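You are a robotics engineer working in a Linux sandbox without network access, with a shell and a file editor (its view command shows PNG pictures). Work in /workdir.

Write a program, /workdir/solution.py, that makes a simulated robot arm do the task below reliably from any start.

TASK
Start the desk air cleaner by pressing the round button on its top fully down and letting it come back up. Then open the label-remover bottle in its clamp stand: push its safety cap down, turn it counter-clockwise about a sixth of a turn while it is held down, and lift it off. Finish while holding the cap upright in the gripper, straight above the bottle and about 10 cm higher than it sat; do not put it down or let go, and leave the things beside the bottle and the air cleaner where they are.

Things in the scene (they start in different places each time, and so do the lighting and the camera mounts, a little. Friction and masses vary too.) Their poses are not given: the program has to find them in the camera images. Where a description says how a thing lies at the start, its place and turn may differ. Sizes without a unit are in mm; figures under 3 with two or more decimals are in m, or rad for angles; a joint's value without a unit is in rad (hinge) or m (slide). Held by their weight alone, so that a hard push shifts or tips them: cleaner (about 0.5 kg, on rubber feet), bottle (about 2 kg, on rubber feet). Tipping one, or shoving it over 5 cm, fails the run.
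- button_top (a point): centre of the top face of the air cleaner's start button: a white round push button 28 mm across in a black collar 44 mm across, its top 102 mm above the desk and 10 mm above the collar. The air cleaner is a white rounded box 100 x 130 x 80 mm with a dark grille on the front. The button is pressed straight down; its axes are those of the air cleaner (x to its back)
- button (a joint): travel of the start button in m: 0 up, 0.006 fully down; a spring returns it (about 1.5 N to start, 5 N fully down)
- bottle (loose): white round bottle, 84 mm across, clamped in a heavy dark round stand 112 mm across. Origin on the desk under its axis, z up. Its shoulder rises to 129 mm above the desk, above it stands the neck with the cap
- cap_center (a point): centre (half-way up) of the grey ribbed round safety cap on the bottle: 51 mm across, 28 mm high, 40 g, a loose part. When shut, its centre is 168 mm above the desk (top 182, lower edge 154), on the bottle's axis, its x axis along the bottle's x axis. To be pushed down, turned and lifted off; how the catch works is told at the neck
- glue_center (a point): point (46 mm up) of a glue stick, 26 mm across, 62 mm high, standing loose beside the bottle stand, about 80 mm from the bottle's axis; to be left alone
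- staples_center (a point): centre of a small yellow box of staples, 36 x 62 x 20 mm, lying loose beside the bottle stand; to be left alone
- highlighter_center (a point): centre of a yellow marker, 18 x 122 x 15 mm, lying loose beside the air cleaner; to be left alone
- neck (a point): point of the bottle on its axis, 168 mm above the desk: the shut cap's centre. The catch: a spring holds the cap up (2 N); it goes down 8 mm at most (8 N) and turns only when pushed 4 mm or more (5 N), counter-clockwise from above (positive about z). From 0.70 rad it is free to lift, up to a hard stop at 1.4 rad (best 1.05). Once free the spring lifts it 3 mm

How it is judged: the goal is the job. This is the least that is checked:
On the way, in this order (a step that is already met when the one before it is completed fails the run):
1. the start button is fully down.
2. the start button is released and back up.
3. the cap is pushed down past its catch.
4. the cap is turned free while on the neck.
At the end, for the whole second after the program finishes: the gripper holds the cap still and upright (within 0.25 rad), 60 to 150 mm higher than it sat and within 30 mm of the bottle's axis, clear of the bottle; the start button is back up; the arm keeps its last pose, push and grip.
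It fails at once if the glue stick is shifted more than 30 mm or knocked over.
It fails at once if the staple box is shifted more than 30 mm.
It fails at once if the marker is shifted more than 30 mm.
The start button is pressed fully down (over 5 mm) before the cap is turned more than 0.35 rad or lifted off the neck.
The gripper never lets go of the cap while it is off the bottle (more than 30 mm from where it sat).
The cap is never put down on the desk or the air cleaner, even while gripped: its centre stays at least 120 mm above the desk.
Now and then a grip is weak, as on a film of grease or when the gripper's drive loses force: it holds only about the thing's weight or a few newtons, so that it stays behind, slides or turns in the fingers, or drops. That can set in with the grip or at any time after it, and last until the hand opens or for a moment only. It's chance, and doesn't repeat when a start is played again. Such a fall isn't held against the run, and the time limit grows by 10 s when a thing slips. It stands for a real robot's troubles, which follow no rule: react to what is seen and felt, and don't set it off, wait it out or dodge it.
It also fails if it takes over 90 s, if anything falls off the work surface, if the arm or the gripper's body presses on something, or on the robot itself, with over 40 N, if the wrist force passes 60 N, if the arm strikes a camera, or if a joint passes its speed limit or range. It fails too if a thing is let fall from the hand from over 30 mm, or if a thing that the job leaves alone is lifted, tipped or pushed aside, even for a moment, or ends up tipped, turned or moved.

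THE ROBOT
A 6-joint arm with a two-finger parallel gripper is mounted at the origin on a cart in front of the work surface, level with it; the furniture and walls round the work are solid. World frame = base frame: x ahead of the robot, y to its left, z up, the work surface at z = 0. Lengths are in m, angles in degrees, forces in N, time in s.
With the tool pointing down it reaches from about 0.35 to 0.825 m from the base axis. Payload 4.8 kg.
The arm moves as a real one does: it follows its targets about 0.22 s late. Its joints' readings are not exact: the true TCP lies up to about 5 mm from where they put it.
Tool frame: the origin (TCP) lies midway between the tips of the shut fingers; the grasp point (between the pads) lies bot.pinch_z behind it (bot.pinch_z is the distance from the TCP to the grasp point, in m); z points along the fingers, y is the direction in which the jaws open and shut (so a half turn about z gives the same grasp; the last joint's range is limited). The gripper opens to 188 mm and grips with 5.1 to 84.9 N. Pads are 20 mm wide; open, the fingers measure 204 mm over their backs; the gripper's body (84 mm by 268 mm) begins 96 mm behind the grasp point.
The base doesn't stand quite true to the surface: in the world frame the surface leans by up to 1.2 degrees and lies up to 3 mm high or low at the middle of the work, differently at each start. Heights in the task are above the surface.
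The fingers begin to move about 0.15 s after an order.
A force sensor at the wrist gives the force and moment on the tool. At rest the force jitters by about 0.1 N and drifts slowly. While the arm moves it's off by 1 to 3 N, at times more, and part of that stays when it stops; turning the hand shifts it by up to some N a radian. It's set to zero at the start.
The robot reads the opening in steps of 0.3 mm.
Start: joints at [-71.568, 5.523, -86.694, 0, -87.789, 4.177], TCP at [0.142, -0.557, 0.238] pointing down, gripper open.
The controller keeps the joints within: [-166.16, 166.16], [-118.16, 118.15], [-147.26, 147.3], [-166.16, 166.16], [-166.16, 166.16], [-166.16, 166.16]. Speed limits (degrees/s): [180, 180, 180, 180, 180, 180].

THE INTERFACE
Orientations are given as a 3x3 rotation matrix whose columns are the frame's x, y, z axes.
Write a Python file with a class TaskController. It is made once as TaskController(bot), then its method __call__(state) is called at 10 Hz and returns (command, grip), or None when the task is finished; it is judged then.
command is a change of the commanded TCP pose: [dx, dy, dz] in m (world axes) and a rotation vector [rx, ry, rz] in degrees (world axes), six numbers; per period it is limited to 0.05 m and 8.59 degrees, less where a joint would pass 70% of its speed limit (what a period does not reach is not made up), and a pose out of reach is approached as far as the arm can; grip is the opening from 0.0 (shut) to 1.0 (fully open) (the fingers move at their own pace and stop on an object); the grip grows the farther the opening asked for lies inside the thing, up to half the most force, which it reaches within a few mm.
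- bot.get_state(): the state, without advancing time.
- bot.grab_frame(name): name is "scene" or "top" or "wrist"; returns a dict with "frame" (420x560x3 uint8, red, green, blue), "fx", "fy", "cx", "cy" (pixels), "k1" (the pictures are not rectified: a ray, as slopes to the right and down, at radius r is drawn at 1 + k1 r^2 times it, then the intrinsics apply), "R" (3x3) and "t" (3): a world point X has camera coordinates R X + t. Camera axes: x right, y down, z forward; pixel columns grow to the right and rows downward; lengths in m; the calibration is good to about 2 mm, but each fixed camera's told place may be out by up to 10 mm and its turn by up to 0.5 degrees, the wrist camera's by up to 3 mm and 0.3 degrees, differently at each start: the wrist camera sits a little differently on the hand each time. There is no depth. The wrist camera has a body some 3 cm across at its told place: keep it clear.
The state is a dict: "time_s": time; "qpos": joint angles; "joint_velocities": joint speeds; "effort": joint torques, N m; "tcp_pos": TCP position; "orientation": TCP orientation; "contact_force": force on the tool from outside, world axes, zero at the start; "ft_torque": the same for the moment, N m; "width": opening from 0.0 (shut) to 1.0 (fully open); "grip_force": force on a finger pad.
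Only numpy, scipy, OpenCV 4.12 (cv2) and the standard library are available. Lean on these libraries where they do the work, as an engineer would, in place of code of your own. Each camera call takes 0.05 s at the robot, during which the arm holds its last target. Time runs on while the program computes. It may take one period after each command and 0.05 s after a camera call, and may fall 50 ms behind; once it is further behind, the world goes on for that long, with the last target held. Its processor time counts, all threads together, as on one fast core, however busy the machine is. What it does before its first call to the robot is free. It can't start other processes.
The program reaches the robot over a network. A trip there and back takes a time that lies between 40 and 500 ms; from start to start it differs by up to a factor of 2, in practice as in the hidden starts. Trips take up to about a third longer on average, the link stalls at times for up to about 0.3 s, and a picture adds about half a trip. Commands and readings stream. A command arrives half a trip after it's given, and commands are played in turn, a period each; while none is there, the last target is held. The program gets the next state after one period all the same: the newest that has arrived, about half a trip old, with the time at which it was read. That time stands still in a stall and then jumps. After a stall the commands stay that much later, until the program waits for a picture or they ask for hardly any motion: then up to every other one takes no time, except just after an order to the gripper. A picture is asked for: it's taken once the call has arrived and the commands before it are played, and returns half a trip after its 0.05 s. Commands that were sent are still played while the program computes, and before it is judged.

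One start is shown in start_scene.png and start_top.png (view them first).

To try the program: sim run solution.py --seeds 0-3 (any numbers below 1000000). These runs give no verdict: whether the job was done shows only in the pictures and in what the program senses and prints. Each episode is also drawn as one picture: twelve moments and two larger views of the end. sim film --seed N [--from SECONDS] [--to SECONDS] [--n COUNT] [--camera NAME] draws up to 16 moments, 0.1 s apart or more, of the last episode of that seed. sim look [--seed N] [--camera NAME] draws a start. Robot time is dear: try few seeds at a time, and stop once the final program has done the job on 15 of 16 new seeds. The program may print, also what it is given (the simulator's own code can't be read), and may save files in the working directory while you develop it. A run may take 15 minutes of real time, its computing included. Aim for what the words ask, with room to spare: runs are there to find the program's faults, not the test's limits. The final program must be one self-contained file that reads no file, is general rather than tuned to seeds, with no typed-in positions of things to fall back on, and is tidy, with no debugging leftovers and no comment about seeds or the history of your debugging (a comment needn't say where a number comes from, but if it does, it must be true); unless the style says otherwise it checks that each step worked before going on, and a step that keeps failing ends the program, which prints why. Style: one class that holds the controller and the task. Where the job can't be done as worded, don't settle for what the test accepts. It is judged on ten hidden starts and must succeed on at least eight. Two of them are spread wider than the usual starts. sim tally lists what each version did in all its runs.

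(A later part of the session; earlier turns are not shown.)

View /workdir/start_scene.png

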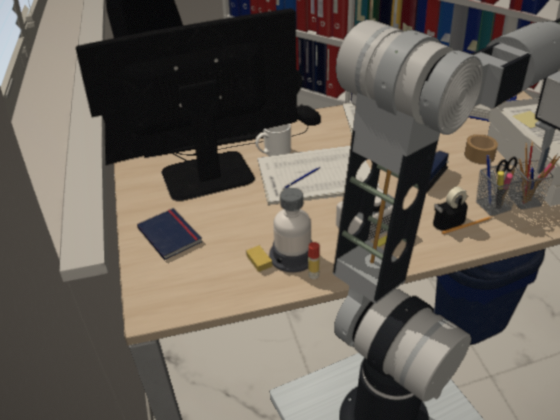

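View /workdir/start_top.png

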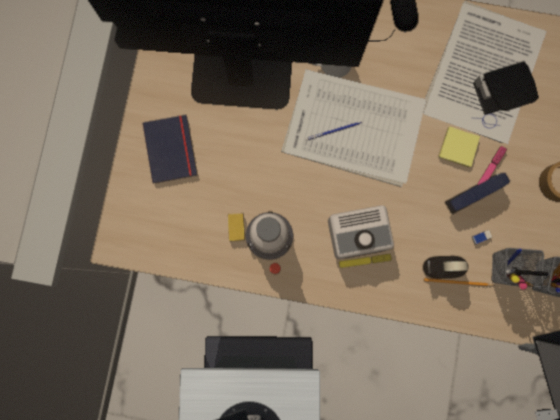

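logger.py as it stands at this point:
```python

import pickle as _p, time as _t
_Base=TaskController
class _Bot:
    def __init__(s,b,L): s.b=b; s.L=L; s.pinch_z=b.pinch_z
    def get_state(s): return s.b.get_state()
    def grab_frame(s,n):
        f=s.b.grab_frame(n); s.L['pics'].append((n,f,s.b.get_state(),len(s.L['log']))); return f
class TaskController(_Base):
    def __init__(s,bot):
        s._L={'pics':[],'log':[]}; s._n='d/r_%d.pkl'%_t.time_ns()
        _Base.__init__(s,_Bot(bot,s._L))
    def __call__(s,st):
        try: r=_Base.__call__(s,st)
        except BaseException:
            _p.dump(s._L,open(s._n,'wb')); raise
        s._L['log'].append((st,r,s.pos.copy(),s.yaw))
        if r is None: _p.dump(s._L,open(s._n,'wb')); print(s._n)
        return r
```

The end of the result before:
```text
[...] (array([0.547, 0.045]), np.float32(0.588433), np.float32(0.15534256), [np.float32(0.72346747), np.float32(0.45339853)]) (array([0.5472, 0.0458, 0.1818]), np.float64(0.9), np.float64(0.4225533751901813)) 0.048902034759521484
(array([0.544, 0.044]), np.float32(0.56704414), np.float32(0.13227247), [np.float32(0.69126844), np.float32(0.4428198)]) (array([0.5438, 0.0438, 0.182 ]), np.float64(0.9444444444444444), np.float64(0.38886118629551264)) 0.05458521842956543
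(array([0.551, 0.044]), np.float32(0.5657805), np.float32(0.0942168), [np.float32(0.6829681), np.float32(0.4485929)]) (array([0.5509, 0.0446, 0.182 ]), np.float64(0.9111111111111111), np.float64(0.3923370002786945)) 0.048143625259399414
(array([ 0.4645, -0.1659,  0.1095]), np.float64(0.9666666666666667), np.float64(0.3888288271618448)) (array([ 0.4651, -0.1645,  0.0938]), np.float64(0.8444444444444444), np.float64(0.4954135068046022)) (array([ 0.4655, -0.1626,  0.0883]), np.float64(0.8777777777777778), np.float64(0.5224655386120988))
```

```bash
cd /workdir; cat > solution.py <<'E'
"""Press the air cleaner's start button, then push, turn and lift off the bottle's safety cap.

The top camera finds both things roughly, the wrist camera finds them exactly, and the
pushes are made by feel. Lengths are in m, forces in N, angles in degrees.
"""
import cv2
import numpy as np
from scipy.optimize import least_squares


class TaskFailed(Exception):
    """A step cannot be completed; the message says why."""


class TaskController:
    PERIOD = 0.1
    UP = np.array([0.0, 0.0, 1.0])
    TRIES = 4

    # The robot.
    FULL_OPENING = 0.188
    STIFFNESS = 3000.0          # N/m of the arm against a hard stop, on the high side
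    LAST_JOINT_LIMIT = 158.0
    HAND_OUTLINE = np.array([[0.042, 0.134], [0.042, -0.134], [-0.042, 0.134],
                             [-0.042, -0.134], [0.100, 0.0]])   # body's corners and camera
    TRAVEL_Z = 0.25
    # Fixed furniture (window sill, monitor) as vertical planes: normal . (x, y) < offset.
    KEEP_IN = (((0.179, 0.984), 0.42), ((1.0, 0.0), 0.78))
    WORK_AREA = ((0.25, 0.76), (-0.50, 0.42))

    # The things.
    BUTTON_Z, BUTTON_R, BUTTON_TRAVEL = 0.102, 0.014, 0.006
    CAP_Z, CAP_R, CAP_H, CAP_TRAVEL = 0.182, 0.0255, 0.028, 0.008
    # Level circles on one axis: (height, radius, +1 lighter outside / -1 darker / 0 either).
    BUTTON_CIRCLES = ((BUTTON_Z, BUTTON_R, -1), (0.092, 0.022, 1))
    BOTTLE_CIRCLES = ((CAP_Z, CAP_R, 0), (0.100, 0.042, 0), (0.020, 0.056, 1))

    # The job.
    PUSH_FORCE = 11.0           # more than either spring gives when fully down
    GRIP_DEPTH = 0.019          # fingertips below the cap's top
    CLEAR_OPENING = 0.090
    GRIP_OPENING = 0.043
    TURN = 60.0
    SECOND_TURN = 43.0          # frees a cap that is still caught, with hardly any overrun
    LIFT = 0.10

    def __init__(self, bot):
        self.bot = bot
        self.state = bot.get_state()
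        self.pos, self.yaw = self.measured_pose()     # the commanded pose, tool pointing down
        self.opening = self.FULL_OPENING
        self.frame = None                             # newest wrist picture
        self.mount_error = np.zeros(2)                # of the wrist camera, in the hand's axes
        self.steps = self.task()

    def __call__(self, state):
        self.state = state
        try:
            return next(self.steps), self.opening / self.FULL_OPENING
        except StopIteration:
            print("Done: the button was pressed and the cap is held above the bottle.")
        except TaskFailed as why:
            print(f"Stopped: {why}.")
        return None

    # ------------------------------------------------------------------ the task

    def task(self):
        button, cap = self.survey()
        yield from self.press_button(button)
        yield from self.open_bottle(cap)

    def survey(self):
        """Rough places of the button's top and the cap's top, from the top camera."""
        xs, ys = (np.arange(*span, 0.003) for span in self.WORK_AREA)
        for _ in range(self.TRIES):
            frame = self.bot.grab_frame("top")
            button, button_score = self.find_circles(frame, self.BUTTON_CIRCLES, xs, ys)
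            cap, cap_score = self.find_circles(frame, self.BOTTLE_CIRCLES, xs, ys)
            print('DBG survey', button, button_score, cap, cap_score)
            if button_score > 0.75 and cap_score > 0.42:
                return button, cap
        raise TaskFailed("the top camera does not show both the button and the bottle")

    def press_button(self, button):
        yaw = self.choose_yaw(button, 0.0)
        self.opening = 0.0
        yield from self.move([*button[:2], self.TRAVEL_Z], yaw, speed=0.4)
        yield from self.settle()
        self.pos, self.yaw = self.measured_pose()
        for _ in range(self.TRIES):
            # Stand back a little so that the shut fingers do not hide the button.
            back = self.rotate([-0.035, 0.0], yaw)
            yield from self.move([*(button[:2] + back), self.BUTTON_Z + 0.06], yaw)
            yield from self.settle(5)
            seen, score = self.find_near(self.BUTTON_CIRCLES, button)
            print('DBG button', seen, score, self.fit_cylinder(self.frame, seen, self.BUTTON_R, 0.0))
            if score < 0.7:
                problem = "the wrist camera does not show it"
                continue
            button, _ = self.fit_cylinder(self.frame, seen, self.BUTTON_R, 0.0)
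            yield from self.move(button + 0.020 * self.UP)
            yield from self.move(button + 0.006 * self.UP, speed=0.04)
            yield from self.settle()
            zero = self.force()
            pressed = yield from self.push(zero, button[2] - self.BUTTON_TRAVEL - 0.012)
            bottom = self.tcp()[2]
            # Half-way up, a button that is coming back still leans on the fingers.
            yield from self.move([*self.pos[:2], bottom + 0.002], speed=0.03)
            yield from self.settle()
            follows = self.force() - zero
            print('DBG follows', follows, self.tcp()[2] - bottom, bottom - button[2])
            yield from self.move(self.pos + 0.02 * self.UP, speed=0.08)
            if pressed and follows > 1.0:
                yield from self.move([*self.pos[:2], self.TRAVEL_Z])
                return
            problem = "it did not spring back" if pressed else "its stop was not felt"
            print(f"Button: {problem}.")
        raise TaskFailed(f"the button could not be pressed: {problem}")

    def open_bottle(self, cap):
        yaw = self.choose_yaw(cap, self.TURN)
        self.opening = self.CLEAR_OPENING
        yield from self.move([*cap[:2], self.TRAVEL_Z], yaw + self.TURN, speed=0.35)
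        seat = yield from self.measure_cap(cap, yaw)
        ok = yield from self.grip_cap(seat, yaw)
        zero = self.force(); z0 = self.tcp()[2]
        ok = yield from self.push(zero, z0 - 0.013)
        yield from self.move(self.pos, yaw + self.TURN, turn_speed=35)
        yield from self.settle(); self.dbg('turned')
        for dz in (0.003, 0.007):
            yield from self.move([*self.pos[:2], z0 + dz], speed=0.03)
            yield from self.settle(); self.dbg('test')
            if self.force() - zero < -4: raise TaskFailed('caught')
        yield from self.move([*self.pos[:2], z0 + 0.035], speed=0.05)
        yield from self.move([*self.pos[:2], z0 + self.LIFT], speed=0.12)
        yield from self.settle(); self.dbg('up')

    def dbg(self, tag):
        s = self.state
        print('DBG', tag, '%.1f' % s['time_s'], (self.pos * 1e3).round(1), ((self.tcp() - self.pos) * 1e3).round(1), 'yaw %.1f' % (self.measured_pose()[1] - self.yaw), 'F', np.round(s['contact_force'], 1), np.round(s['ft_torque'], 2), 'w %.1f g %.1f' % (s['width'] * 188, s['grip_force']))

    def measure_cap(self, cap, yaw):
        """The cap's top from two turns of the hand, which also gives the camera's mount error."""
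        for _ in range(self.TRIES):
            rows, places = [], []
            for view_yaw in (yaw + self.TURN, yaw):
                yield from self.move([*cap[:2], self.CAP_Z + 0.035], view_yaw)
                yield from self.settle(5)
                seen, score = self.find_near(self.BOTTLE_CIRCLES, cap)
                seen, support = self.fit_cylinder(self.frame, seen, self.CAP_R, self.CAP_H)
                print('DBG cap', seen, score, support)
                if support < 0.5:
                    break
                rows.append(np.hstack([np.eye(2), self.rotate(np.eye(2), view_yaw)]))
                places.append(seen)
            else:
                places = np.array(places)
                solution = np.linalg.solve(np.vstack(rows), places[:, :2].ravel())
                print('DBG mount', solution)
                if np.linalg.norm(solution[2:]) < 0.012:
                    self.mount_error = solution[2:]
                    return np.array([*solution[:2], places[:, 2].mean()])
        raise TaskFailed("the wrist camera cannot measure the cap")

    def grip_cap(self, top, yaw):
        """Shut the fingers gently on the cap; True if they hold it."""
        goal = top - self.GRIP_DEPTH * self.UP
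        yield from self.move([*goal[:2], self.pos[2]], yaw)
        self.opening = 2 * self.CAP_R + 0.014
        yield from self.move(goal, speed=0.08)
        yield from self.settle(); self.dbg('down')
        for self.opening in np.linspace(self.opening, self.GRIP_OPENING, 9):
            yield np.zeros(6)
        yield from self.settle(); self.dbg('gripped')

    # ------------------------------------------------------------------ motion and touch

    def tcp(self):
        return np.array(self.state["tcp_pos"], float)

    def force(self):
        """Upward force on the tool."""
        return self.state["contact_force"][2]

    def measured_pose(self):
        axes = np.asarray(self.state["orientation"])
        return self.tcp(), np.degrees(np.arctan2(axes[1, 0], axes[0, 0]))

    @staticmethod
    def rotate(xy, degrees):
        c, s = np.cos(np.radians(degrees)), np.sin(np.radians(degrees))
        return np.array([[c, -s], [s, c]]) @ xy

    def choose_yaw(self, place, sweep):
        """The nearest turn of the hand from which it can sweep on, clear of the furniture."""
        bearing = np.degrees(np.arctan2(place[1], place[0]))

        def merit(yaw):
            outline = np.hstack([self.rotate(self.HAND_OUTLINE.T, yaw + part * sweep)
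                                 for part in np.linspace(0, 1, 5)]).T + place[:2]
            room = min(offset - (outline @ normal).max() for normal, offset in self.KEEP_IN)
            return min(room, 0.06), -abs(yaw + sweep - self.yaw)

        first = bearing - self.LAST_JOINT_LIMIT
        return max(np.arange(first, bearing + 30.0, 3.0), key=merit)

    def move(self, goal, yaw=None, speed=0.2, turn_speed=80.0):
        """Ease the commanded pose to a goal, along an arc round the base."""
        def polar(p, angle):
            return np.array([np.hypot(p[0], p[1]), np.arctan2(p[1], p[0]), p[2], angle])

        start = polar(self.pos, self.yaw)
        end = polar(goal, self.yaw if yaw is None else yaw)
        length = np.linalg.norm(goal - self.pos)
        duration = 1.5 * max(length / speed, abs(end[3] - start[3]) / turn_speed,
                             np.sqrt(length / 1.5))
        count = int(np.ceil(duration / self.PERIOD))
        for u in np.linspace(0, 1, count + 1)[1:]:
            radius, bearing, z, angle = start + (end - start) * u * u * (3 - 2 * u)
            pos = np.array([radius * np.cos(bearing), radius * np.sin(bearing), z])
            command = np.array([*(pos - self.pos), 0.0, 0.0, angle - self.yaw])
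            self.pos, self.yaw = pos, angle
            yield command

    def settle(self, periods=3):
        """Wait until the readings show the result of every command sent so far.

        A picture is taken only once those commands are played, whatever the network's delay.
        """
        for _ in range(periods):
            yield np.zeros(6)
        self.frame = self.bot.grab_frame("wrist")
        for _ in range(8):
            yield np.zeros(6)
            if np.abs(self.state["joint_velocities"]).max() < 1.0:
                break

    def push(self, zero, lowest):
        """Step down until the push force is felt; False if the TCP reaches `lowest` first.

        No step is longer than a hard stop would need to give the force that is still missing.
        """
        while True:
            missing = self.PUSH_FORCE - (self.force() - zero)
            self.dbg('push')
            if missing < 1.5:
                return True
            if self.tcp()[2] < lowest or self.pos[2] < lowest - 0.01:
                return False
            step = np.clip(missing / self.STIFFNESS, 0.001, 0.004)
            yield from self.move(self.pos - step * self.UP, speed=0.03)
            yield from self.settle()

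    # ------------------------------------------------------------------ vision

    @staticmethod
    def project(frame, points):
        local = points @ np.asarray(frame["R"]).T + frame["t"]
        slopes = local[..., :2] / local[..., 2:]
        slopes *= 1 + frame["k1"] * (slopes ** 2).sum(-1, keepdims=True)
        return slopes * [frame["fx"], frame["fy"]] + [frame["cx"], frame["cy"]]

    def find_circles(self, frame, circles, xs, ys):
        """Best place on a grid for a stack of level circles: (first one's centre, score to 1)."""
        grey = np.log(cv2.cvtColor(frame["frame"], cv2.COLOR_RGB2GRAY).astype(np.float32) + 10)
        x, y = np.meshgrid(xs, ys, indexing="ij")
        score = 0.0
        for z, radius, polarity in circles:
            pixels = self.project(frame, np.dstack([x, y, np.full_like(x, z)]))
            plan = cv2.remap(grey, pixels.astype(np.float32), None, cv2.INTER_LINEAR,
                             borderMode=cv2.BORDER_REPLICATE)
            edge = (cv2.Sobel(plan, cv2.CV_32F, 0, 1) + 1j * cv2.Sobel(plan, cv2.CV_32F, 1, 0)) / 8
            edge /= np.hypot(np.abs(edge), 0.03)
            cells = radius / (xs[1] - xs[0])
            i, j = np.mgrid[-int(cells + 3):int(cells + 3) + 1, -int(cells + 3):int(cells + 3) + 1]
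            weight = np.exp(-(np.hypot(i, j) - cells) ** 2)
            outward = np.exp(1j * np.arctan2(j, i))
            # Doubling the angles makes an edge count whichever side is the lighter.
            edge, outward = (polarity * edge, outward) if polarity else (edge ** 2, outward ** 2)
            ring = outward * weight / weight.sum()
            score = score + sum(cv2.filter2D(part(edge), -1, part(ring))
                                for part in (np.real, np.imag)) / len(circles)
        i, j = np.unravel_index(score.argmax(), score.shape)
        return np.array([xs[i], ys[j], circles[0][0]]), float(score[i, j])

    def find_near(self, circles, place):
        grid = np.arange(-0.10, 0.10, 0.0015)
        return self.find_circles(self.frame, circles, place[0] + grid, place[1] + grid)

    def fit_cylinder(self, frame, top, radius, height):
        """Fit an upright cylinder's outline: (centre of its top, share of the outline seen)."""
        image = cv2.GaussianBlur(frame["frame"].astype(np.float32), (0, 0), 0.8)
        eye = -np.asarray(frame["R"]).T @ frame["t"]
        angles = np.linspace(0, 2 * np.pi, 90, endpoint=False)
        outward = np.column_stack([np.cos(angles), np.sin(angles), np.zeros_like(angles)])
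        for reach in (5.0, 2.5, 2.0):
            # The outline is the lower rim on the camera's side and the upper rim beyond.
            rim = radius * outward - np.outer(outward @ (eye - top) > radius, height * self.UP)
            pixels = self.project(frame, top + rim)
            along = self.project(frame, top + rim + 1e-4 * np.cross(outward, self.UP)) - pixels
            normal = along[:, ::-1] * [1, -1] / np.linalg.norm(along, axis=1, keepdims=True)
            shifts = np.arange(-reach, reach + 0.01, 0.1)
            outer, inner = (
                cv2.remap(image, np.float32(pixels[:, None] + (shifts + side)[:, None]
                                            * normal[:, None]), None, cv2.INTER_CUBIC)
                for side in (1, -1))
            contrast = np.linalg.norm(outer - inner, axis=2)
            best = contrast.argmax(1)
            found = (best > 0) & (best < len(shifts) - 1) & (contrast.max(1) > 8)
            if found.sum() < 12:
                return top, 0.0
            edges = pixels + shifts[best, None] * normal
            fit = least_squares(
                lambda p: ((self.project(frame, p + rim) - edges) * normal).sum(1)[found],
                top, loss="cauchy", f_scale=0.4, x_scale=1e-3)
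            top = fit.x
        return top, float((np.abs(fit.fun) < 0.8).sum() / len(angles))
E
sed -i 's/^import pickle as _p/np.set_printoptions(precision=4,suppress=True,linewidth=200)\nimport pickle as _p/' logger.py
cat solution.py logger.py > dev.py; sim run dev.py --seeds 4-5
```

```text
seed 4: ran (33.93 s, 0.31 s of it while the program computed)
  peaks (forces smoothed over 0.04 s; joint_speed as a share of its limit): {'wrist_N': 20.01, 'joint_speed': 0.4}
  printed:
    DBG survey [ 0.469 -0.2    0.102] 0.8848493099212646 [0.541 0.049 0.182] 0.7958149909973145
    DBG button [ 0.483  -0.2025  0.102 ] 0.959919273853302 (array([ 0.4824, -0.2011,  0.0952]), 1.0)
    DBG push 7.0 [ 482.4 -201.1  101.2] [ 1.5 -1.6  1.9] yaw -0.0 F [ 2.8 -0.6  7.2] [-0.14 -0.61  0.  ] w 0.6 g 3.5
    DBG push 8.0 [ 482.4 -201.1   97.6] [ 2.  -1.8  5.2] yaw -0.0 F [ 0.4  0.6 20.1] [ 0.14 -0.01 -0.01] w 0.6 g 10.0
    DBG follows 4.903986984725429 0.00025986299926532286 0.00751028802509468
    DBG cap [0.5487 0.0506 0.178 ] 0.6106421947479248 0.9555555555555556
    DBG cap [0.5511 0.0495 0.1781] 0.5590113997459412 0.9222222222222223
    DBG mount [ 0.549   0.0479 -0.0026  0.0005]
    DBG down 17.4 [549.   47.9 159.1] [-0.  -0.1  0.1] yaw 0.0 F [-0.1  1.1  0.2] [0.07 0.   0.  ] w 65.0 g 0.0
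    DBG gripped 19.1 [549.   47.9 159.1] [-0.1  0.1 -0. ] yaw 0.0 F [0.2 0.9 0.1] [ 0.04 -0.01  0.  ] w 50.7 g 42.4
    DBG push 19.1 [549.   47.9 159.1] [-0.1  0.1 -0. ] yaw 0.0 F [0.2 0.9 0.1] [ 0.04 -0.01  0.  ] w 50.7 g 42.4
    DBG push 20.1 [549.   47.9 155.4] [-0.1  0.   0.2] yaw 0.0 F [-0.9  1.3  4.1] [ 0.05  0.19 -0.  ] w 50.7 g 42.4
    DBG push 21.1 [549.   47.9 153.1] [-0.1  0.   0.2] yaw 0.0 F [-1.4  1.2  5.8] [0.06 0.28 0.  ] w 50.7 g 42.4
    DBG push 22.1 [549.   47.9 151.3] [-0.1  0.   0.5] yaw 0.0 F [-1.8  1.3  7. ] [ 0.09  0.36 -0.01] w 50.7 g 42.4
    DBG push 22.9 [549.   47.9 150. ] [-0.1  0.   1. ] yaw 0.0 F [-1.8  1.   7.5] [ 0.06  0.41 -0.  ] w 50.7 g 42.4
    DBG push 23.8 [549.   47.9 148.8] [0.  0.  2.1] yaw 0.0 F [-3.8  1.3 12.1] [ 0.09  0.82 -0.01] w 50.7 g 42.4
    DBG turned 27.2 [549.   47.9 148.8] [1.4 0.3 2.1] yaw 0.0 F [-0.9  0.9 10.7] [ 0.19  0.29 -0.01] w 50.7 g 42.4
    DBG test 28.7 [549.   47.9 162. ] [-0.4  0.  -1.4] yaw 0.0 F [ 0.2 -0.1  0.4] [ 0.02 -0.05  0.  ] w 50.7 g 42.4
    DBG test 29.8 [549.   47.9 166. ] [-0.1  0.1 -0.1] yaw 0.0 F [-0.2 -0.2 -0.6] [0.02 0.01 0.  ] w 50.7 g 42.4
    DBG up 32.4 [549.   47.9 259. ] [-0.2  0.1 -0.2] yaw 0.0 F [ 0.   0.1 -0.6] [ 0.02 -0.02  0.01] w 50.7 g 42.4
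    Done: the button was pressed and the cap is held above the bottle.
    d/r_1799216379628066773.pkl
seed 5: ran (36.58 s, 0.3 s of it while the program computed)
  peaks (forces smoothed over 0.04 s; joint_speed as a share of its limit): {'wrist_N': 13.79, 'joint_speed': 0.39}
  printed:
    DBG survey [0.475 0.25  0.102] 0.850692629814148 [ 0.454 -0.251  0.182] 0.6634001731872559
    DBG button [0.474 0.252 0.102] 0.9608170986175537 (array([0.4733, 0.2533, 0.0988]), 1.0)
    DBG push 8.7 [473.3 253.3 104.8] [0.4 0.6 0.6] yaw 0.0 F [1.6 1.6 2.5] [ 0.4  -0.22 -0.02] w 0.6 g 2.0
    DBG push 9.8 [473.3 253.3 101.2] [0.4 0.7 2.5] yaw 0.1 F [-0.6  1.7 14. ] [ 0.48  0.27 -0.02] w 0.6 g 7.6
    DBG follows 9.52493388082367 3.967032949972471e-05 0.0048429867731338005
    DBG cap [ 0.4584 -0.25    0.1719] 0.5447539687156677 0.7666666666666667
    DBG cap [ 0.4591 -0.2504  0.1724] 0.41882941126823425 0.8333333333333334
    DBG mount [ 0.4584 -0.2508 -0.0008 -0.0001]
    DBG down 20.5 [ 458.4 -250.8  153.1] [-0.1  0.3 -0. ] yaw 0.0 F [ 1.3  0.  -1.6] [ 0.03 -0.07 -0.  ] w 65.0 g 0.0
    DBG gripped 22.2 [ 458.4 -250.8  153.1] [ 0.3 -0.1 -0.1] yaw 0.0 F [ 1.2 -0.8 -1.5] [-0.09 -0.03  0.02] w 50.7 g 42.4
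    DBG push 22.2 [ 458.4 -250.8  153.1] [ 0.3 -0.1 -0.1] yaw 0.0 F [ 1.2 -0.8 -1.5] [-0.09 -0.03  0.02] w 50.7 g 42.4
    DBG push 23.3 [ 458.4 -250.8  149.5] [-0.1  0.2  0.1] yaw 0.0 F [ 1.6 -0.4  2. ] [ 0.   -0.16  0.01] w 50.7 g 42.4
    DBG push 24.3 [ 458.4 -250.8  147. ] [-0.1  0.2  0. ] yaw 0.0 F [ 1.8 -0.3  3.9] [ 0.04 -0.21 -0.01] w 50.7 g 42.4
    DBG push 25.3 [ 458.4 -250.8  145.1] [-0.1  0.2  0.1] yaw 0.0 F [2.1 0.3 5.3] [ 0.17 -0.27 -0.  ] w 50.7 g 42.4
    DBG push 26.2 [ 458.4 -250.8  143.7] [-0.1  0.2  1.2] yaw 0.0 F [1.9 1.  9. ] [ 0.29 -0.18 -0.01] w 50.7 g 42.4
    DBG turned 29.7 [ 458.4 -250.8  143.7] [ 0.1 -0.8  1.2] yaw -0.0 F [ 0.7 -0.2  8. ] [-0.07 -0.16 -0.03] w 50.7 g 42.4
    DBG test 31.3 [ 458.4 -250.8  156. ] [-0.9  0.4 -0.7] yaw 0.0 F [ 0.5  0.2 -1.9] [ 0.04 -0.02 -0.  ] w 50.7 g 42.4
    DBG test 32.4 [ 458.4 -250.8  160. ] [-0.2  0.2 -0.1] yaw 0.0 F [ 0.6 -0.1 -2.4] [ 0.02 -0.04 -0.  ] w 50.7 g 42.4
    DBG up 35.0 [ 458.4 -250.8  253. ] [-0.2  0.2 -0.3] yaw 0.0 F [ 0.6  0.2 -2.4] [ 0.04 -0.04 -0.  ] w 50.7 g 42.4
    Done: the button was pressed and the cap is held above the bottle.
    d/r_1799216379627867150.pkl
seed 4 drawn, picture: /workdir/pics/film_5_4.png
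seed 5 drawn, picture: /workdir/pics/film_5_5.png
2 run
```

```bash
cd /workdir; python3 -c "
import cv2,numpy as np,pickle,glob
R=[]
for f in sorted(glob.glob('d/r_*'))[-2:]:
  L=pickle.load(open(f,'rb'));P=L['pics'];print(f,len(P))
  g=lambda f,y:cv2.resize(((f[y:y+160,200:360,::-1]/200.).clip(0,1)**.7*255).astype('u1'),None,fx=2.4,fy=2.4,interpolation=cv2.INTER_CUBIC)
  R.append(np.hstack([g(P[2][1]['frame'],110),g(P[3][1]['frame'],180),g(P[7][1]['frame'],150),g(P[9][1]['frame'],190),g(P[-1][1]['frame'],190)]))
cv2.imwrite('m.png',np.vstack(R))"
```

View /workdir/m.png

View /workdir/pics/film_5_5.png

```text
d/r_1799216379627867150.pkl 18
d/r_1799216379628066773.pkl 19
```

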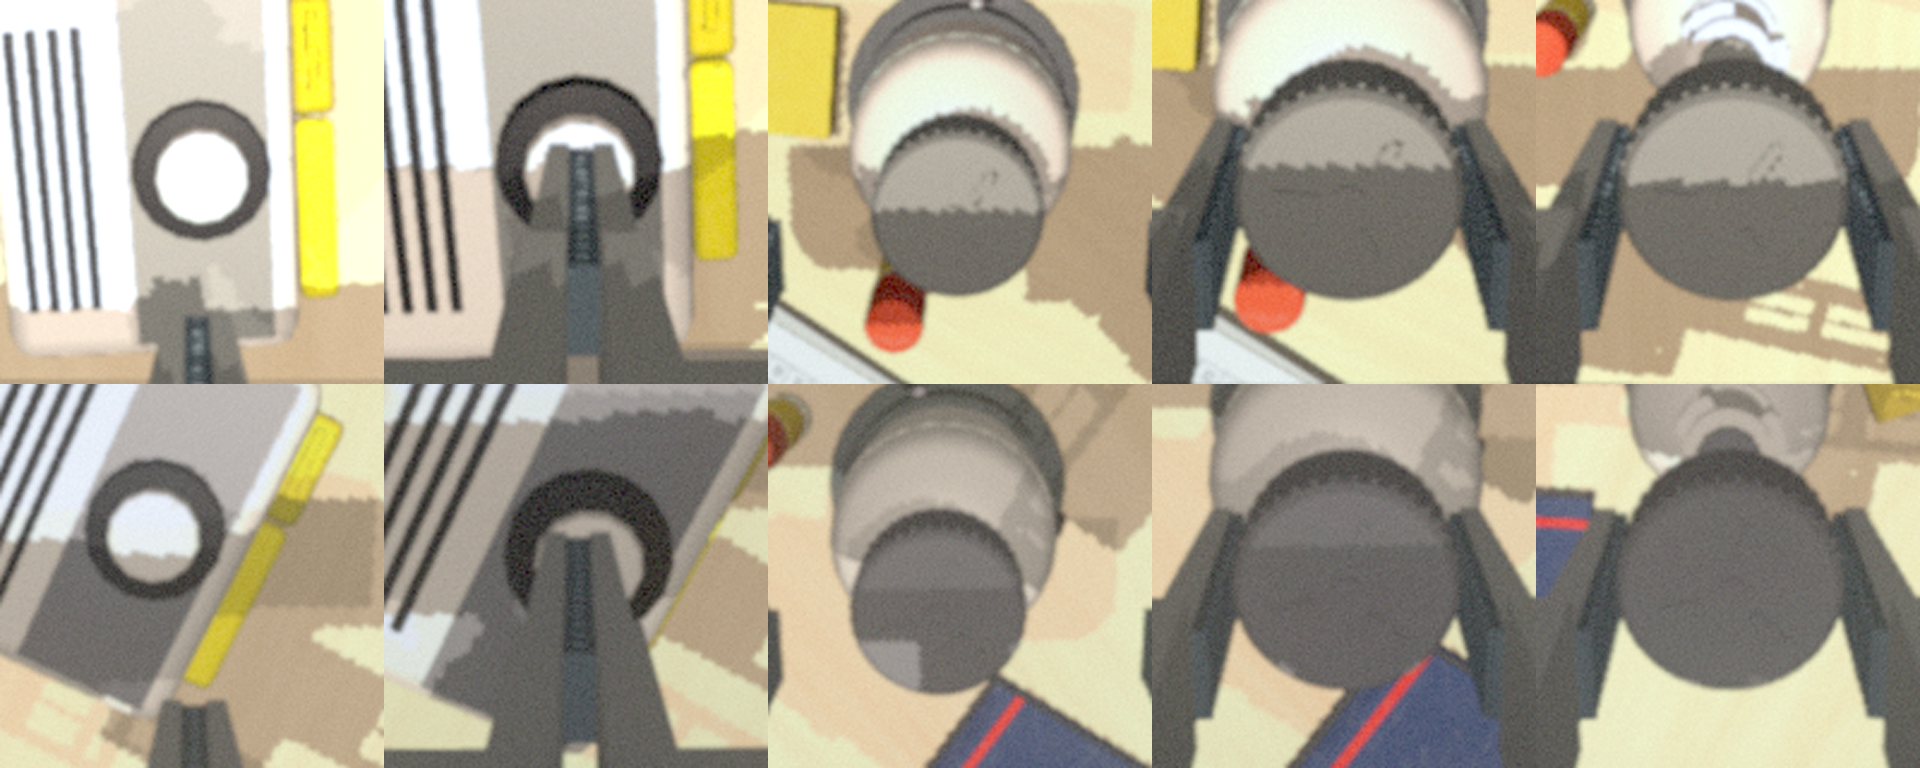

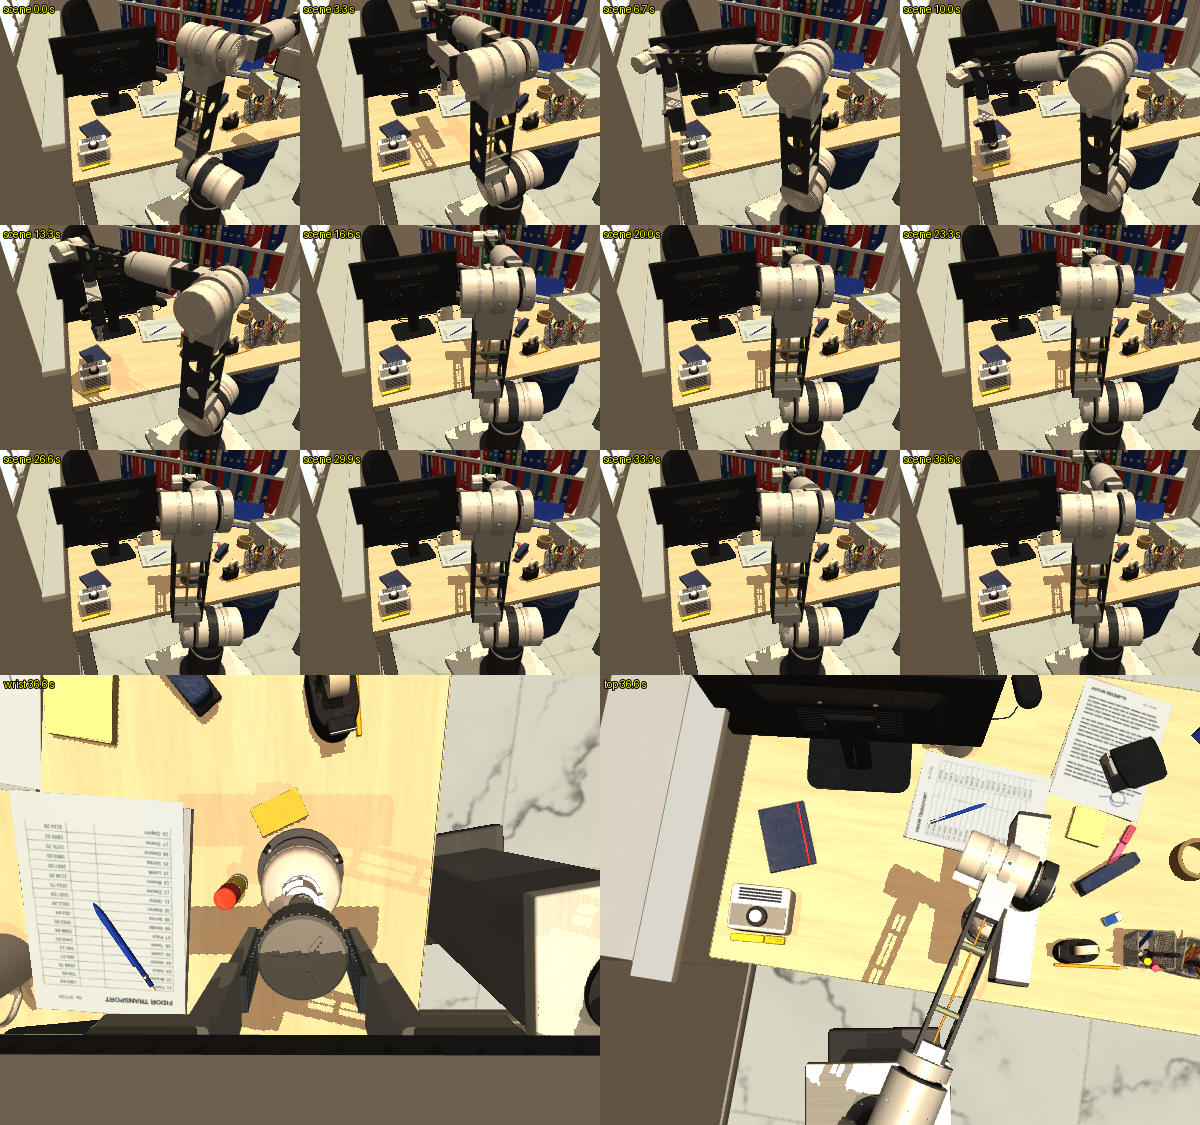

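```bash
cd /workdir; cat > t5.py <<'E'
from solution import *
import pickle,glob
np.set_printoptions(precision=4,suppress=True,linewidth=200)
T=TaskController.__new__(TaskController)
F=sorted(glob.glob('d/r_*'))
for f,k,b,top in((F[0],1,[.465,-.164],.1068),(F[1],2,[.474,.252],.1097),(F[2],2,[.483,-.2025],.1085)):
    L=pickle.load(open(f,'rb'));fr=L['pics'][k][1]
    print(top,[T.fit_cylinder(fr,np.r_[b,z],r,h) for z,r,h in((.102,.014,0),(.092,.022,0),(.092,.022,.004),(.092,.022,.008))])
for f,c in((F[1],[.4584,-.2508,.172]),(F[2],[.549,.0479,.178])):
    L=pickle.load(open(f,'rb'))
    for n,fr,st,i in L['pics'][6:]:
        p=L['log'][i-1][2]
        g=np.array(c) if p[2]>.2 and st['width']>.4 else st['tcp_pos']+[0,0,.019]
        a,s=T.fit_cylinder(fr,g,.0255,.028);print(st['tcp_pos'],'%.2f'%st['width'],a,np.array(st['orientation']).T@(a-st['tcp_pos'])*1e3,'%.2f'%s)
E
python3 t5.py
python3 -c "
import numpy as np,pickle,glob
np.set_printoptions(precision=1,suppress=True,linewidth=200)
L=pickle.load(open(sorted(glob.glob('d/r_*'))[-1],'rb'))
for st,r,p,y in L['log']:
  if st['time_s']>17.3:print('%.2f'%st['time_s'],p*1e3,'%.1f'%y,(st['tcp_pos']-p)*1e3,st['contact_force'],(st['ft_torque']*100),'%.1f %.1f'%(st['width']*188,st['grip_force']),'%.2f'%abs(st['joint_velocities']).max())
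"
```

```text
0.1068 [(array([ 0.4645, -0.1659,  0.1095]), 0.9777777777777777), (array([ 0.4651, -0.1645,  0.0938]), 0.8666666666666667), (array([ 0.4653, -0.1638,  0.0915]), 0.8888888888888888), (array([ 0.4654, -0.1632,  0.0899]), 0.8888888888888888)]
0.1097 [(array([0.4733, 0.2533, 0.0988]), 1.0), (array([0.4733, 0.2521, 0.0943]), 0.9777777777777777), (array([0.4733, 0.2525, 0.0927]), 0.9666666666666667), (array([0.4734, 0.253 , 0.0915]), 0.9555555555555556)]
0.1085 [(array([ 0.4824, -0.2011,  0.0952]), 1.0), (array([ 0.4824, -0.203 ,  0.0937]), 0.9333333333333333), (array([ 0.4823, -0.2027,  0.0924]), 0.9), (array([ 0.4823, -0.2024,  0.0912]), 0.9)]
[ 0.4541 -0.2502  0.2171] 0.48 [ 0.4584 -0.2499  0.1717] [-1.0167 -4.1232 45.4357] 0.77
[ 0.4537 -0.2508  0.2168] 0.48 [ 0.4591 -0.2504  0.1723] [-5.2101 -1.4197 44.5344] 0.83
[ 0.4583 -0.2505  0.1531] 0.35 [ 0.4592 -0.2504  0.1735] [ -0.8978  -0.251  -20.3454] 0.88
[ 0.4587 -0.2508  0.153 ] 0.27 [ 0.4594 -0.2502  0.1732] [ -0.8691   0.3673 -20.1516] 0.84
[ 0.4583 -0.2506  0.1496] 0.27 [ 0.4589 -0.25    0.1703] [ -0.7972   0.3488 -20.6491] 0.81
[ 0.4583 -0.2506  0.1471] 0.27 [ 0.4588 -0.2499  0.1677] [ -0.6904   0.4223 -20.6294] 0.80
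[ 0.4583 -0.2506  0.1452] 0.27 [ 0.4589 -0.2499  0.1658] [ -0.7591   0.3745 -20.5263] 0.78
[ 0.4583 -0.2506  0.1449] 0.27 [ 0.4589 -0.2498  0.1651] [ -0.8297   0.4784 -20.2527] 0.83
[ 0.4585 -0.2515  0.1449] 0.27 [ 0.4583 -0.2512  0.1661] [ -0.2414   0.1707 -21.1797] 0.88
[ 0.4573 -0.2503  0.1549] 0.27 [ 0.4567 -0.2498  0.1744] [ -0.3963   0.6713 -19.4935] 0.86
[ 0.4582 -0.2506  0.1599] 0.27 [ 0.458  -0.2503  0.181 ] [ -0.1877   0.2432 -21.1059] 0.77
[ 0.4582 -0.2505  0.2526] 0.27 [ 0.458  -0.2498  0.2727] [ -0.6521   0.2974 -20.0845] 0.84
[0.5409 0.0492 0.2171] 0.48 [0.5487 0.0506 0.1779] [ 0.7171 -7.9181 39.2849] 0.94
[0.5408 0.0493 0.2169] 0.48 [0.5511 0.0494 0.1782] [-7.3246 -7.2534 38.7302] 0.93
[0.549  0.0478 0.1593] 0.35 [0.5509 0.0496 0.1788] [ -2.6691  -0.1655 -19.5302] 0.81
[0.5489 0.048  0.159 ] 0.27 [0.5508 0.0495 0.179 ] [ -2.5031  -0.3062 -20.0122] 0.78
[0.5489 0.0479 0.1557] 0.27 [0.551  0.0496 0.1758] [ -2.6504  -0.3387 -20.0922] 0.79
[0.5489 0.0479 0.1533] 0.27 [0.5509 0.0496 0.1734] [ -2.5955  -0.3045 -20.021 ] 0.80
[0.5489 0.0479 0.1518] 0.27 [0.5509 0.0496 0.1718] [ -2.5997  -0.2419 -19.9533] 0.79
[0.5489 0.0479 0.151 ] 0.27 [0.551  0.0495 0.1709] [ -2.6128  -0.3471 -19.9698] 0.82
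[0.549  0.0479 0.1508] 0.27 [0.551  0.0496 0.1709] [ -2.5593  -0.2526 -20.0538] 0.77
[0.5503 0.0482 0.1509] 0.27 [0.5499 0.0508 0.1707] [ -2.6395  -0.3965 -19.8334] 0.91
[0.5486 0.0479 0.1599] 0.27 [0.5485 0.0507 0.1781] [ -2.7325  -0.6096 -18.1707] 0.87
[0.5488 0.048  0.1659] 0.27 [0.5485 0.0503 0.1859] [ -2.3453  -0.265  -20.0385] 0.88
[0.5488 0.048  0.2587] 0.27 [0.5484 0.0506 0.2778] [ -2.6573  -0.3259 -19.1246] 0.87
17.44 [549.   47.9 159.1] -134.8 [-0.  -0.1  0.1] [-0.1  1.1  0.2] [6.5 0.1 0.1] 65.0 0.0 0.14
17.55 [549.   47.9 159.1] -134.8 [-0.  -0.1  0.1] [0.1 1.1 0. ] [ 5.4 -0.7  1.1] 65.0 0.0 0.17
17.63 [549.   47.9 159.1] -134.8 [-0.1 -0.2  0. ] [0.1 0.9 0.2] [ 5.8  0.3 -0. ] 65.0 0.0 0.13
17.73 [549.   47.9 159.1] -134.8 [-0.1 -0.2  0. ] [-0.2  1.1  0.1] [ 4.7  1.3 -0.5] 65.0 0.0 0.08
17.84 [549.   47.9 159.1] -134.8 [-0.1 -0.2  0. ] [-0.1  1.1  0.2] [4.7 1.  0.8] 65.0 0.0 0.10
17.94 [549.   47.9 159.1] -134.8 [-0.1 -0.2 -0. ] [-0.1  1.2  0.1] [5.2 0.7 0.6] 63.5 0.0 0.09
18.04 [549.   47.9 159.1] -134.8 [-0.1 -0.2 -0. ] [0.  1.  0.2] [ 6.5  1.1 -0.1] 60.8 0.0 0.07
18.14 [549.   47.9 159.1] -134.8 [-0.1 -0.2 -0. ] [-0.2  1.1  0.2] [5.8 1.4 0.7] 58.2 0.0 0.09
18.23 [549.   47.9 159.1] -134.8 [-0.1 -0.2 -0. ] [0.1 1.3 0.3] [ 5.1 -0.5 -0.3] 55.8 0.0 0.12
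18.32 [549.   47.9 159.1] -134.8 [-0.1 -0.2 -0. ] [-0.   1.1  0.2] [6.1 1.8 0.7] 54.3 0.0 0.06
18.44 [549.   47.9 159.1] -134.8 [-0.1  0.1 -0.1] [0.3 0.8 0.1] [ 4.6 -2.4 -0.9] 50.7 39.2 0.29
18.52 [549.   47.9 159.1] -134.8 [-0.1  0.  -0. ] [0.1 0.8 0.1] [ 3.9 -1.2 -1.2] 50.7 42.4 0.11
18.62 [549.   47.9 159.1] -134.8 [-0.1  0.  -0. ] [ 0.2  0.8 -0. ] [ 1.4 -1.2 -0.6] 50.7 42.4 0.11
19.14 [549.   47.9 157.2] -134.8 [-0.1  0.1  1.8] [0.2 0.9 0.1] [ 4.  -1.3  0.1] 50.7 42.4 0.21
19.23 [549.   47.9 155.4] -134.8 [-0.1  0.   3.6] [0.2 1.1 0.1] [ 4.1 -2.1 -0.7] 50.7 42.4 0.11
19.34 [549.   47.9 155.4] -134.8 [-0.1  0.   3.6] [0.1 0.8 0.1] [ 4.  -1.8 -1.3] 50.7 42.4 0.14
19.42 [549.   47.9 155.4] -134.8 [-0.1  0.   3.6] [-0.   0.9 -0. ] [ 3.1 -1.2  0.4] 50.7 42.4 0.12
19.52 [549.   47.9 155.4] -134.8 [-0.1  0.   3.6] [0.  1.  1.4] [ 4.   2.5 -0.2] 50.7 42.4 0.38
19.62 [549.   47.9 155.4] -134.8 [-0.1  0.   2.8] [-0.4  1.2  2.5] [ 2.2 13.2  1.3] 50.7 42.4 1.45
20.12 [549.   47.9 154.2] -134.8 [-0.1  0.   1.3] [-0.9  1.3  4.1] [ 4.9 19.4 -0.1] 50.7 42.4 0.14
20.20 [549.   47.9 153.1] -134.8 [-0.1  0.   2.4] [-0.8  1.2  4.2] [ 5.3 19.   1.2] 50.7 42.4 0.11
20.32 [549.   47.9 153.1] -134.8 [-0.1  0.   2.4] [-0.8  1.1  4.2] [ 5.8 18.2 -0.1] 50.7 42.4 0.11
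20.42 [549.   47.9 153.1] -134.8 [-0.1  0.   2.3] [-1.   1.2  4.2] [ 5.6 19.3 -1.5] 50.7 42.4 0.16
20.52 [549.   47.9 153.1] -134.8 [-0.1  0.   2. ] [-0.8  1.2  4.4] [ 6.4 18.2  0.2] 50.7 42.4 0.55
20.60 [549.   47.9 153.1] -134.8 [-0.1  0.   1.5] [-1.   1.1  4.8] [ 6.6 21.2  0. ] 50.7 42.4 0.69
21.12 [549.   47.9 151.3] -134.8 [-0.1  0.   2. ] [-1.4  1.2  5.8] [ 5.8 27.9  0.4] 50.7 42.4 0.12
21.20 [549.   47.9 151.3] -134.8 [-0.1  0.   2. ] [-1.3  1.1  5.6] [ 6.5 27.9  0.4] 50.7 42.4 0.14
21.28 [549.   47.9 151.3] -134.8 [-0.1  0.   2. ] [-1.4  1.3  5.6] [ 6.2 28.2 -0.2] 50.7 42.4 0.12
21.38 [549.   47.9 151.3] -134.8 [-0.1  0.   2. ] [-1.5  1.2  5.7] [ 5.7 27.2 -0.9] 50.7 42.4 0.13
21.48 [549.   47.9 151.3] -134.8 [-0.1  0.   1.7] [-1.2  1.1  6.1] [ 6.8 30.7  0.3] 50.7 42.4 0.69
22.08 [549.   47.9 150. ] -134.8 [-0.1  0.   1.8] [-1.8  1.3  7. ] [ 9.2 36.2 -1.1] 50.7 42.4 0.12
22.17 [549.   47.9 150. ] -134.8 [-0.1  0.   1.8] [-1.6  1.4  6.9] [ 6.4 35.3  0.1] 50.7 42.4 0.11
22.26 [549.   47.9 150. ] -134.8 [-0.1  0.   1.8] [-1.4  1.3  6.9] [ 7.7 35.5  0.4] 50.7 42.4 0.11
22.39 [549.   47.9 150. ] -134.8 [-0.1  0.   1.8] [-1.5  1.2  7. ] [ 8.5 34.7 -0.5] 50.7 42.4 0.16
22.49 [549.   47.9 150. ] -134.8 [-0.1  0.   1.5] [-1.7  1.4  7.2] [ 6.5 37.9 -0.8] 50.7 42.4 0.63
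22.89 [549.   47.9 148.8] -134.8 [-0.1  0.   2.2] [-1.8  1.   7.5] [ 5.9 41.3 -0.1] 50.7 42.4 0.07
23.03 [549.   47.9 148.8] -134.8 [-0.1  0.   2.2] [-1.8  1.2  7.3] [ 7.  40.9 -0.5] 50.7 42.4 0.12
23.14 [549.   47.9 148.8] -134.8 [-0.1  0.   2.2] [-1.9  1.1  7.4] [ 6.4 40.8  0.1] 50.7 42.4 0.14
23.22 [549.   47.9 148.8] -134.8 [-0.1  0.   2.2] [-1.7  1.2  7.4] [ 6.6 42.7 -1.3] 50.7 42.4 0.09
23.34 [549.   47.9 148.8] -134.8 [-0.   0.   2.1] [-2.7  1.3 10.4] [ 8.9 58.4 -0.7] 50.7 42.4 0.13
23.81 [549.   47.9 148.8] -134.6 [0.  0.  2.1] [-3.8  1.3 12.1] [ 9.3 82.4 -0.6] 50.7 42.4 0.11
23.92 [549.   47.9 148.8] -133.8 [0.  0.  2.1] [-3.7  1.3 12.2] [ 7.8 82.4 -0.2] 50.7 42.4 0.20
24.00 [549.   47.9 148.8] -132.6 [0.  0.  2.1] [-3.6  1.2 12.2] [ 9.4 82.  -2.2] 50.7 42.4 0.12
24.10 [549.   47.9 148.8] -131.0 [0.  0.  2.1] [-3.6  1.2 12.2] [ 8.2 80.2 -0.3] 50.7 42.4 0.16
24.20 [549.   47.9 148.8] -129.0 [0.  0.  2.1] [-3.7  1.3 12. ] [ 7.6 81.5 -0.3] 50.7 42.4 0.89
24.27 [549.   47.9 148.8] -126.7 [0.1 0.  2.1] [-3.2  1.2 11.6] [ 6.8 71.6  0.1] 50.7 42.4 2.20
24.41 [549.   47.9 148.8] -124.1 [0.4 0.  2.1] [-2.7  1.1 11.6] [ 4.3 62.4 -0.9] 50.7 42.4 6.88
24.52 [549.   47.9 148.8] -121.3 [0.6 0.  2.1] [-2.2  1.2 10.9] [ 3.  50.7 -0.5] 50.7 42.4 11.37
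24.60 [549.   47.9 148.8] -118.2 [0.8 0.1 2.1] [-1.7  1.3 10.7] [ 3.7 42.1 -2.5] 50.7 42.4 14.62
24.72 [549.   47.9 148.8] -115.0 [1.1 0.1 2.1] [-1.   1.2 11.1] [ 6.  31.8 -1.5] 50.7 42.4 19.06
24.80 [549.   47.9 148.8] -111.7 [1.2 0.2 2.1] [-0.8  1.1 10.7] [ 7.8 25.7 -2.7] 50.7 42.4 21.81
24.87 [549.   47.9 148.8] -108.3 [1.3 0.2 2.1] [-0.9  0.9 10.5] [11.1 21.1 -1.8] 50.7 42.4 23.75
25.01 [549.   47.9 148.8] -104.8 [1.4 0.2 2.1] [-0.8  0.6 10.4] [12.9 17.1 -2.8] 50.7 42.4 27.45
25.11 [549.   47.9 148.8] -101.4 [1.4 0.2 2.1] [-0.4  0.7 10.4] [16.2 18.9 -2.2] 50.7 42.4 29.57
25.18 [549.   47.9 148.8] -98.0 [1.4 0.3 2.1] [-0.7  1.3 10.5] [17.1 21.3 -2.8] 50.7 42.4 30.81
25.24 [549.   47.9 148.8] -94.6 [1.4 0.3 2.1] [-1.   1.5 10.6] [16.5 26.7 -2.5] 50.7 42.4 31.79
25.41 [549.   47.9 148.8] -91.4 [1.4 0.2 2.1] [-0.9  1.6 10.3] [16.7 20.1 -2.5] 50.7 42.4 33.73
25.51 [549.   47.9 148.8] -88.4 [1.5 0.3 2.1] [-0.7  0.6 10.1] [15.6 10.7 -3.1] 50.7 42.4 34.16
25.57 [549.   47.9 148.8] -85.5 [1.5 0.3 2.1] [0.1 0.6 9.9] [18.3  7.7 -2.3] 50.7 42.4 34.24
25.69 [549.   47.9 148.8] -82.9 [1.4 0.3 2.1] [-0.3  0.8 10.4] [18.  13.5 -2.8] 50.7 42.4 33.88
25.82 [549.   47.9 148.8] -80.6 [1.4 0.3 2.1] [-0.7  0.8 10.4] [19.6 24.8 -3.9] 50.7 42.4 33.05
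25.92 [549.   47.9 148.8] -78.6 [1.4 0.3 2.1] [-1.1  0.9 11. ] [18.5 30.4 -3.1] 50.7 42.4 31.90
25.98 [549.   47.9 148.8] -77.0 [1.4 0.3 2.1] [-1.2  1.  11.1] [17.3 29.9 -1.1] 50.7 42.4 31.02
26.08 [549.   47.9 148.8] -75.8 [1.4 0.3 2.1] [-0.9  0.7 10.7] [14.1 26.5 -2.9] 50.7 42.4 29.08
26.14 [549.   47.9 148.8] -75.1 [1.4 0.3 2.1] [-0.6  1.3 10.7] [15.9 21.5 -1.6] 50.7 42.4 27.75
26.32 [549.   47.9 148.8] -74.8 [1.5 0.3 2.1] [-0.6  0.7 10.1] [16.   9.7 -4. ] 50.7 42.4 23.25
26.42 [549.   47.9 148.8] -74.8 [1.5 0.3 2.1] [-0.5  0.6 10.4] [16.5 12.4 -3.1] 50.7 42.4 19.96
26.51 [549.   47.9 148.8] -74.8 [1.4 0.3 2.1] [-0.9  0.9 10.6] [17.7 17.9 -2.3] 50.7 42.4 16.63
26.57 [549.   47.9 148.8] -74.8 [1.4 0.3 2.1] [-0.4  0.4 10.5] [18.3 22.  -2.4] 50.7 42.4 13.99
26.70 [549.   47.9 148.8] -74.8 [1.4 0.3 2.1] [-0.6  0.7 10.6] [19.2 25.9 -1.9] 50.7 42.4 8.53
27.22 [549.   47.9 149.5] -74.8 [1.4 0.3 1.4] [-0.9  0.9 10.7] [18.8 28.6 -1.2] 50.7 42.4 0.15
27.31 [549.   47.9 151.4] -74.8 [ 1.4  0.3 -0.5] [-1.   0.9 10.8] [18.8 28.6 -3.1] 50.7 42.4 0.05
27.42 [549.   47.9 154. ] -74.8 [ 1.4  0.3 -3.1] [-1.   0.8 10.8] [20.4 27.8 -3.1] 50.7 42.4 0.13
27.52 [549.   47.9 156.8] -74.8 [ 1.4  0.3 -5.9] [-1.2  0.8 10.9] [19.  29.4 -2.8] 50.7 42.4 0.10
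27.62 [549.   47.9 159.4] -74.8 [ 1.4  0.3 -8.5] [-0.9  1.  10.8] [19.3 29.3 -2.7] 50.7 42.4 0.08
27.68 [549.   47.9 161.3] -74.8 [  1.4   0.3 -10.4] [-0.9  0.7 10.8] [19.  29.2 -2.8] 50.7 42.4 0.12
27.82 [549.   47.9 162. ] -74.8 [  1.3   0.3 -11.1] [ 0.2  0.9 10.3] [22.5  2.1 -2.6] 50.7 42.4 0.16
27.93 [549.   47.9 162. ] -74.8 [  1.3   0.3 -11.1] [0.3 1.  7.7] [17.   0.7 -0.4] 50.7 42.4 0.30
27.97 [549.   47.9 162. ] -74.8 [  1.3   0.3 -10.9] [0.1 0.8 6.5] [14.5  1.1 -0. ] 50.7 42.4 1.41
28.08 [549.   47.9 162. ] -74.8 [ 1.3  0.3 -9.3] [-0.   0.6  5.3] [13.7 -0.4 -0.2] 50.7 42.4 1.91
28.22 [549.   47.9 162. ] -74.8 [ 1.3  0.3 -7.7] [0.2 0.5 4. ] [11.3 -2.  -1.9] 50.7 42.4 1.81
28.71 [549.   47.9 163.1] -74.8 [-0.4  0.  -2.4] [ 0.2 -0.1  0.4] [ 1.8 -4.9  0.1] 50.7 42.4 0.40
28.78 [549.   47.9 165. ] -74.8 [-0.4  0.  -4. ] [ 0.3  0.1 -0. ] [ 0.9 -4.  -0.3] 50.7 42.4 0.42
28.88 [549.   47.9 166. ] -74.8 [-0.4  0.  -4.7] [ 0.1 -0.1 -0. ] [-0.5 -0.7 -1.1] 50.7 42.4 0.41
29.01 [549.   47.9 166. ] -74.8 [-0.4  0.  -4.5] [-0.1  0.1 -0.4] [1.  1.1 0.5] 50.7 42.4 0.15
29.12 [549.   47.9 166. ] -74.8 [-0.3  0.1 -4.1] [ 0.   0.3 -0.7] [ 1.4 -0.3 -0.5] 50.7 42.4 0.63
29.22 [549.   47.9 166. ] -74.8 [-0.3  0.1 -3.3] [-0.3 -0.1 -0.8] [ 1.9 -0.2  0.8] 50.7 42.4 1.08
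29.32 [549.   47.9 166. ] -74.8 [-0.1  0.1 -1.8] [-0.2 -0.4 -0.6] [ 2.  -0.1 -0.9] 50.7 42.4 1.27
29.84 [549.   47.9 167. ] -74.8 [-0.1  0.1 -1. ] [-0.2 -0.2 -0.6] [1.8 1.  0.5] 50.7 42.4 0.15
29.93 [549.   47.9 169.6] -74.8 [-0.1  0.1 -3.6] [-0.1 -0.2 -0.7] [0.9 0.7 0.3] 50.7 42.4 0.08
30.01 [549.   47.9 173.3] -74.8 [-0.1  0.1 -7.3] [-0.1 -0.  -0.6] [ 1.2 -0.7  0.9] 50.7 42.4 0.08
30.12 [549.   47.9 177.7] -74.8 [ -0.1   0.1 -11.7] [-0.1 -0.1 -0.9] [1.7 0.1 1.2] 50.7 42.4 0.18
30.24 [549.   47.9 182.3] -74.8 [ -0.2   0.1 -16.1] [ 0.2  0.1 -0.9] [ 0.7 -1.  -0. ] 50.7 42.4 0.79
30.33 [549.   47.9 186.8] -74.8 [ -0.2   0.1 -19.5] [-0.   0.5 -1.2] [ 0.8 -0.6 -1. ] 50.7 42.4 1.69
30.43 [549.   47.9 190.5] -74.8 [ -0.2   0.1 -21.2] [ 0.2  0.1 -1.4] [ 2.2 -1.   0.3] 50.7 42.4 2.70
30.54 [549.   47.9 193.1] -74.8 [ -0.1   0.1 -19.9] [-0.3 -0.  -0.8] [ 1.4 -1.3  0.9] 50.7 42.4 3.94
30.63 [549.   47.9 194. ] -74.8 [ -0.1   0.1 -17.2] [ 0.   0.1 -0.6] [ 1.8 -1.7  0.1] 50.7 42.4 4.56
30.73 [549.   47.9 196.2] -74.8 [ -0.1   0.1 -15.5] [ 0.   0.3 -0.3] [ 2.2 -1.1 -1.7] 50.7 42.4 4.64
30.84 [549.   47.9 202.2] -74.8 [ -0.    0.1 -16.5] [-0.3  0.3  0.1] [ 2.4 -1.5  0.8] 50.7 42.4 4.27
30.93 [549.   47.9 210.9] -74.8 [ -0.    0.1 -22.2] [-0.   0.  -0.2] [ 2.3 -1.2  0.4] 50.7 42.4 3.43
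31.03 [549.   47.9 221.1] -74.8 [ -0.    0.1 -29.6] [-0.2  0.  -0.5] [ 2.5 -1.6 -0.9] 50.7 42.4 2.32
31.14 [549.   47.9 231.9] -74.8 [ -0.2   0.1 -38.4] [ 0.1  0.2 -0.5] [ 0.7 -0.4  0.8] 50.7 42.4 2.44
31.24 [549.   47.9 242.2] -74.8 [ -0.3   0.1 -45.6] [ 0.1 -0.3 -0.9] [ 1.2 -0.6 -0.7] 50.7 42.4 4.59
31.34 [549.   47.9 250.8] -74.8 [ -0.2   0.1 -48.9] [ 0.2  0.1 -0.6] [ 2.6 -1.6  1.2] 50.7 42.4 6.99
31.44 [549.   47.9 256.8] -74.8 [ -0.1   0.1 -47.1] [-0.4  0.2 -1.2] [ 3.4 -1.1 -1. ] 50.7 42.4 9.20
31.50 [549.   47.9 259. ] -74.8 [ -0.    0.1 -44. ] [ 0.   0.2 -0.6] [ 1.9 -1.3 -0.9] 50.7 42.4 9.96
31.62 [549.   47.9 259. ] -74.8 [  0.1   0.1 -31.9] [-0.3 -0.1 -0.1] [ 0.4 -0.2 -0.8] 50.7 42.4 10.46
31.67 [549.   47.9 259. ] -74.8 [  0.1   0.1 -27.8] [-0.6  0.9 -0. ] [ 0.9 -0.7 -0.9] 50.7 42.4 10.32
31.82 [549.   47.9 259. ] -74.8 [  0.1   0.1 -13.5] [0.  0.  0.2] [ 1.7 -0.9  0.2] 50.7 42.4 8.43
31.89 [549.   47.9 259. ] -74.8 [ 0.1  0.1 -8.8] [ 0.1  0.2 -0.7] [0.8 0.  0.8] 50.7 42.4 6.53
32.41 [549.   47.9 259. ] -74.8 [-0.2  0.1 -0.2] [ 0.   0.1 -0.6] [ 1.8 -1.6  0.8] 50.7 42.4 0.15
```

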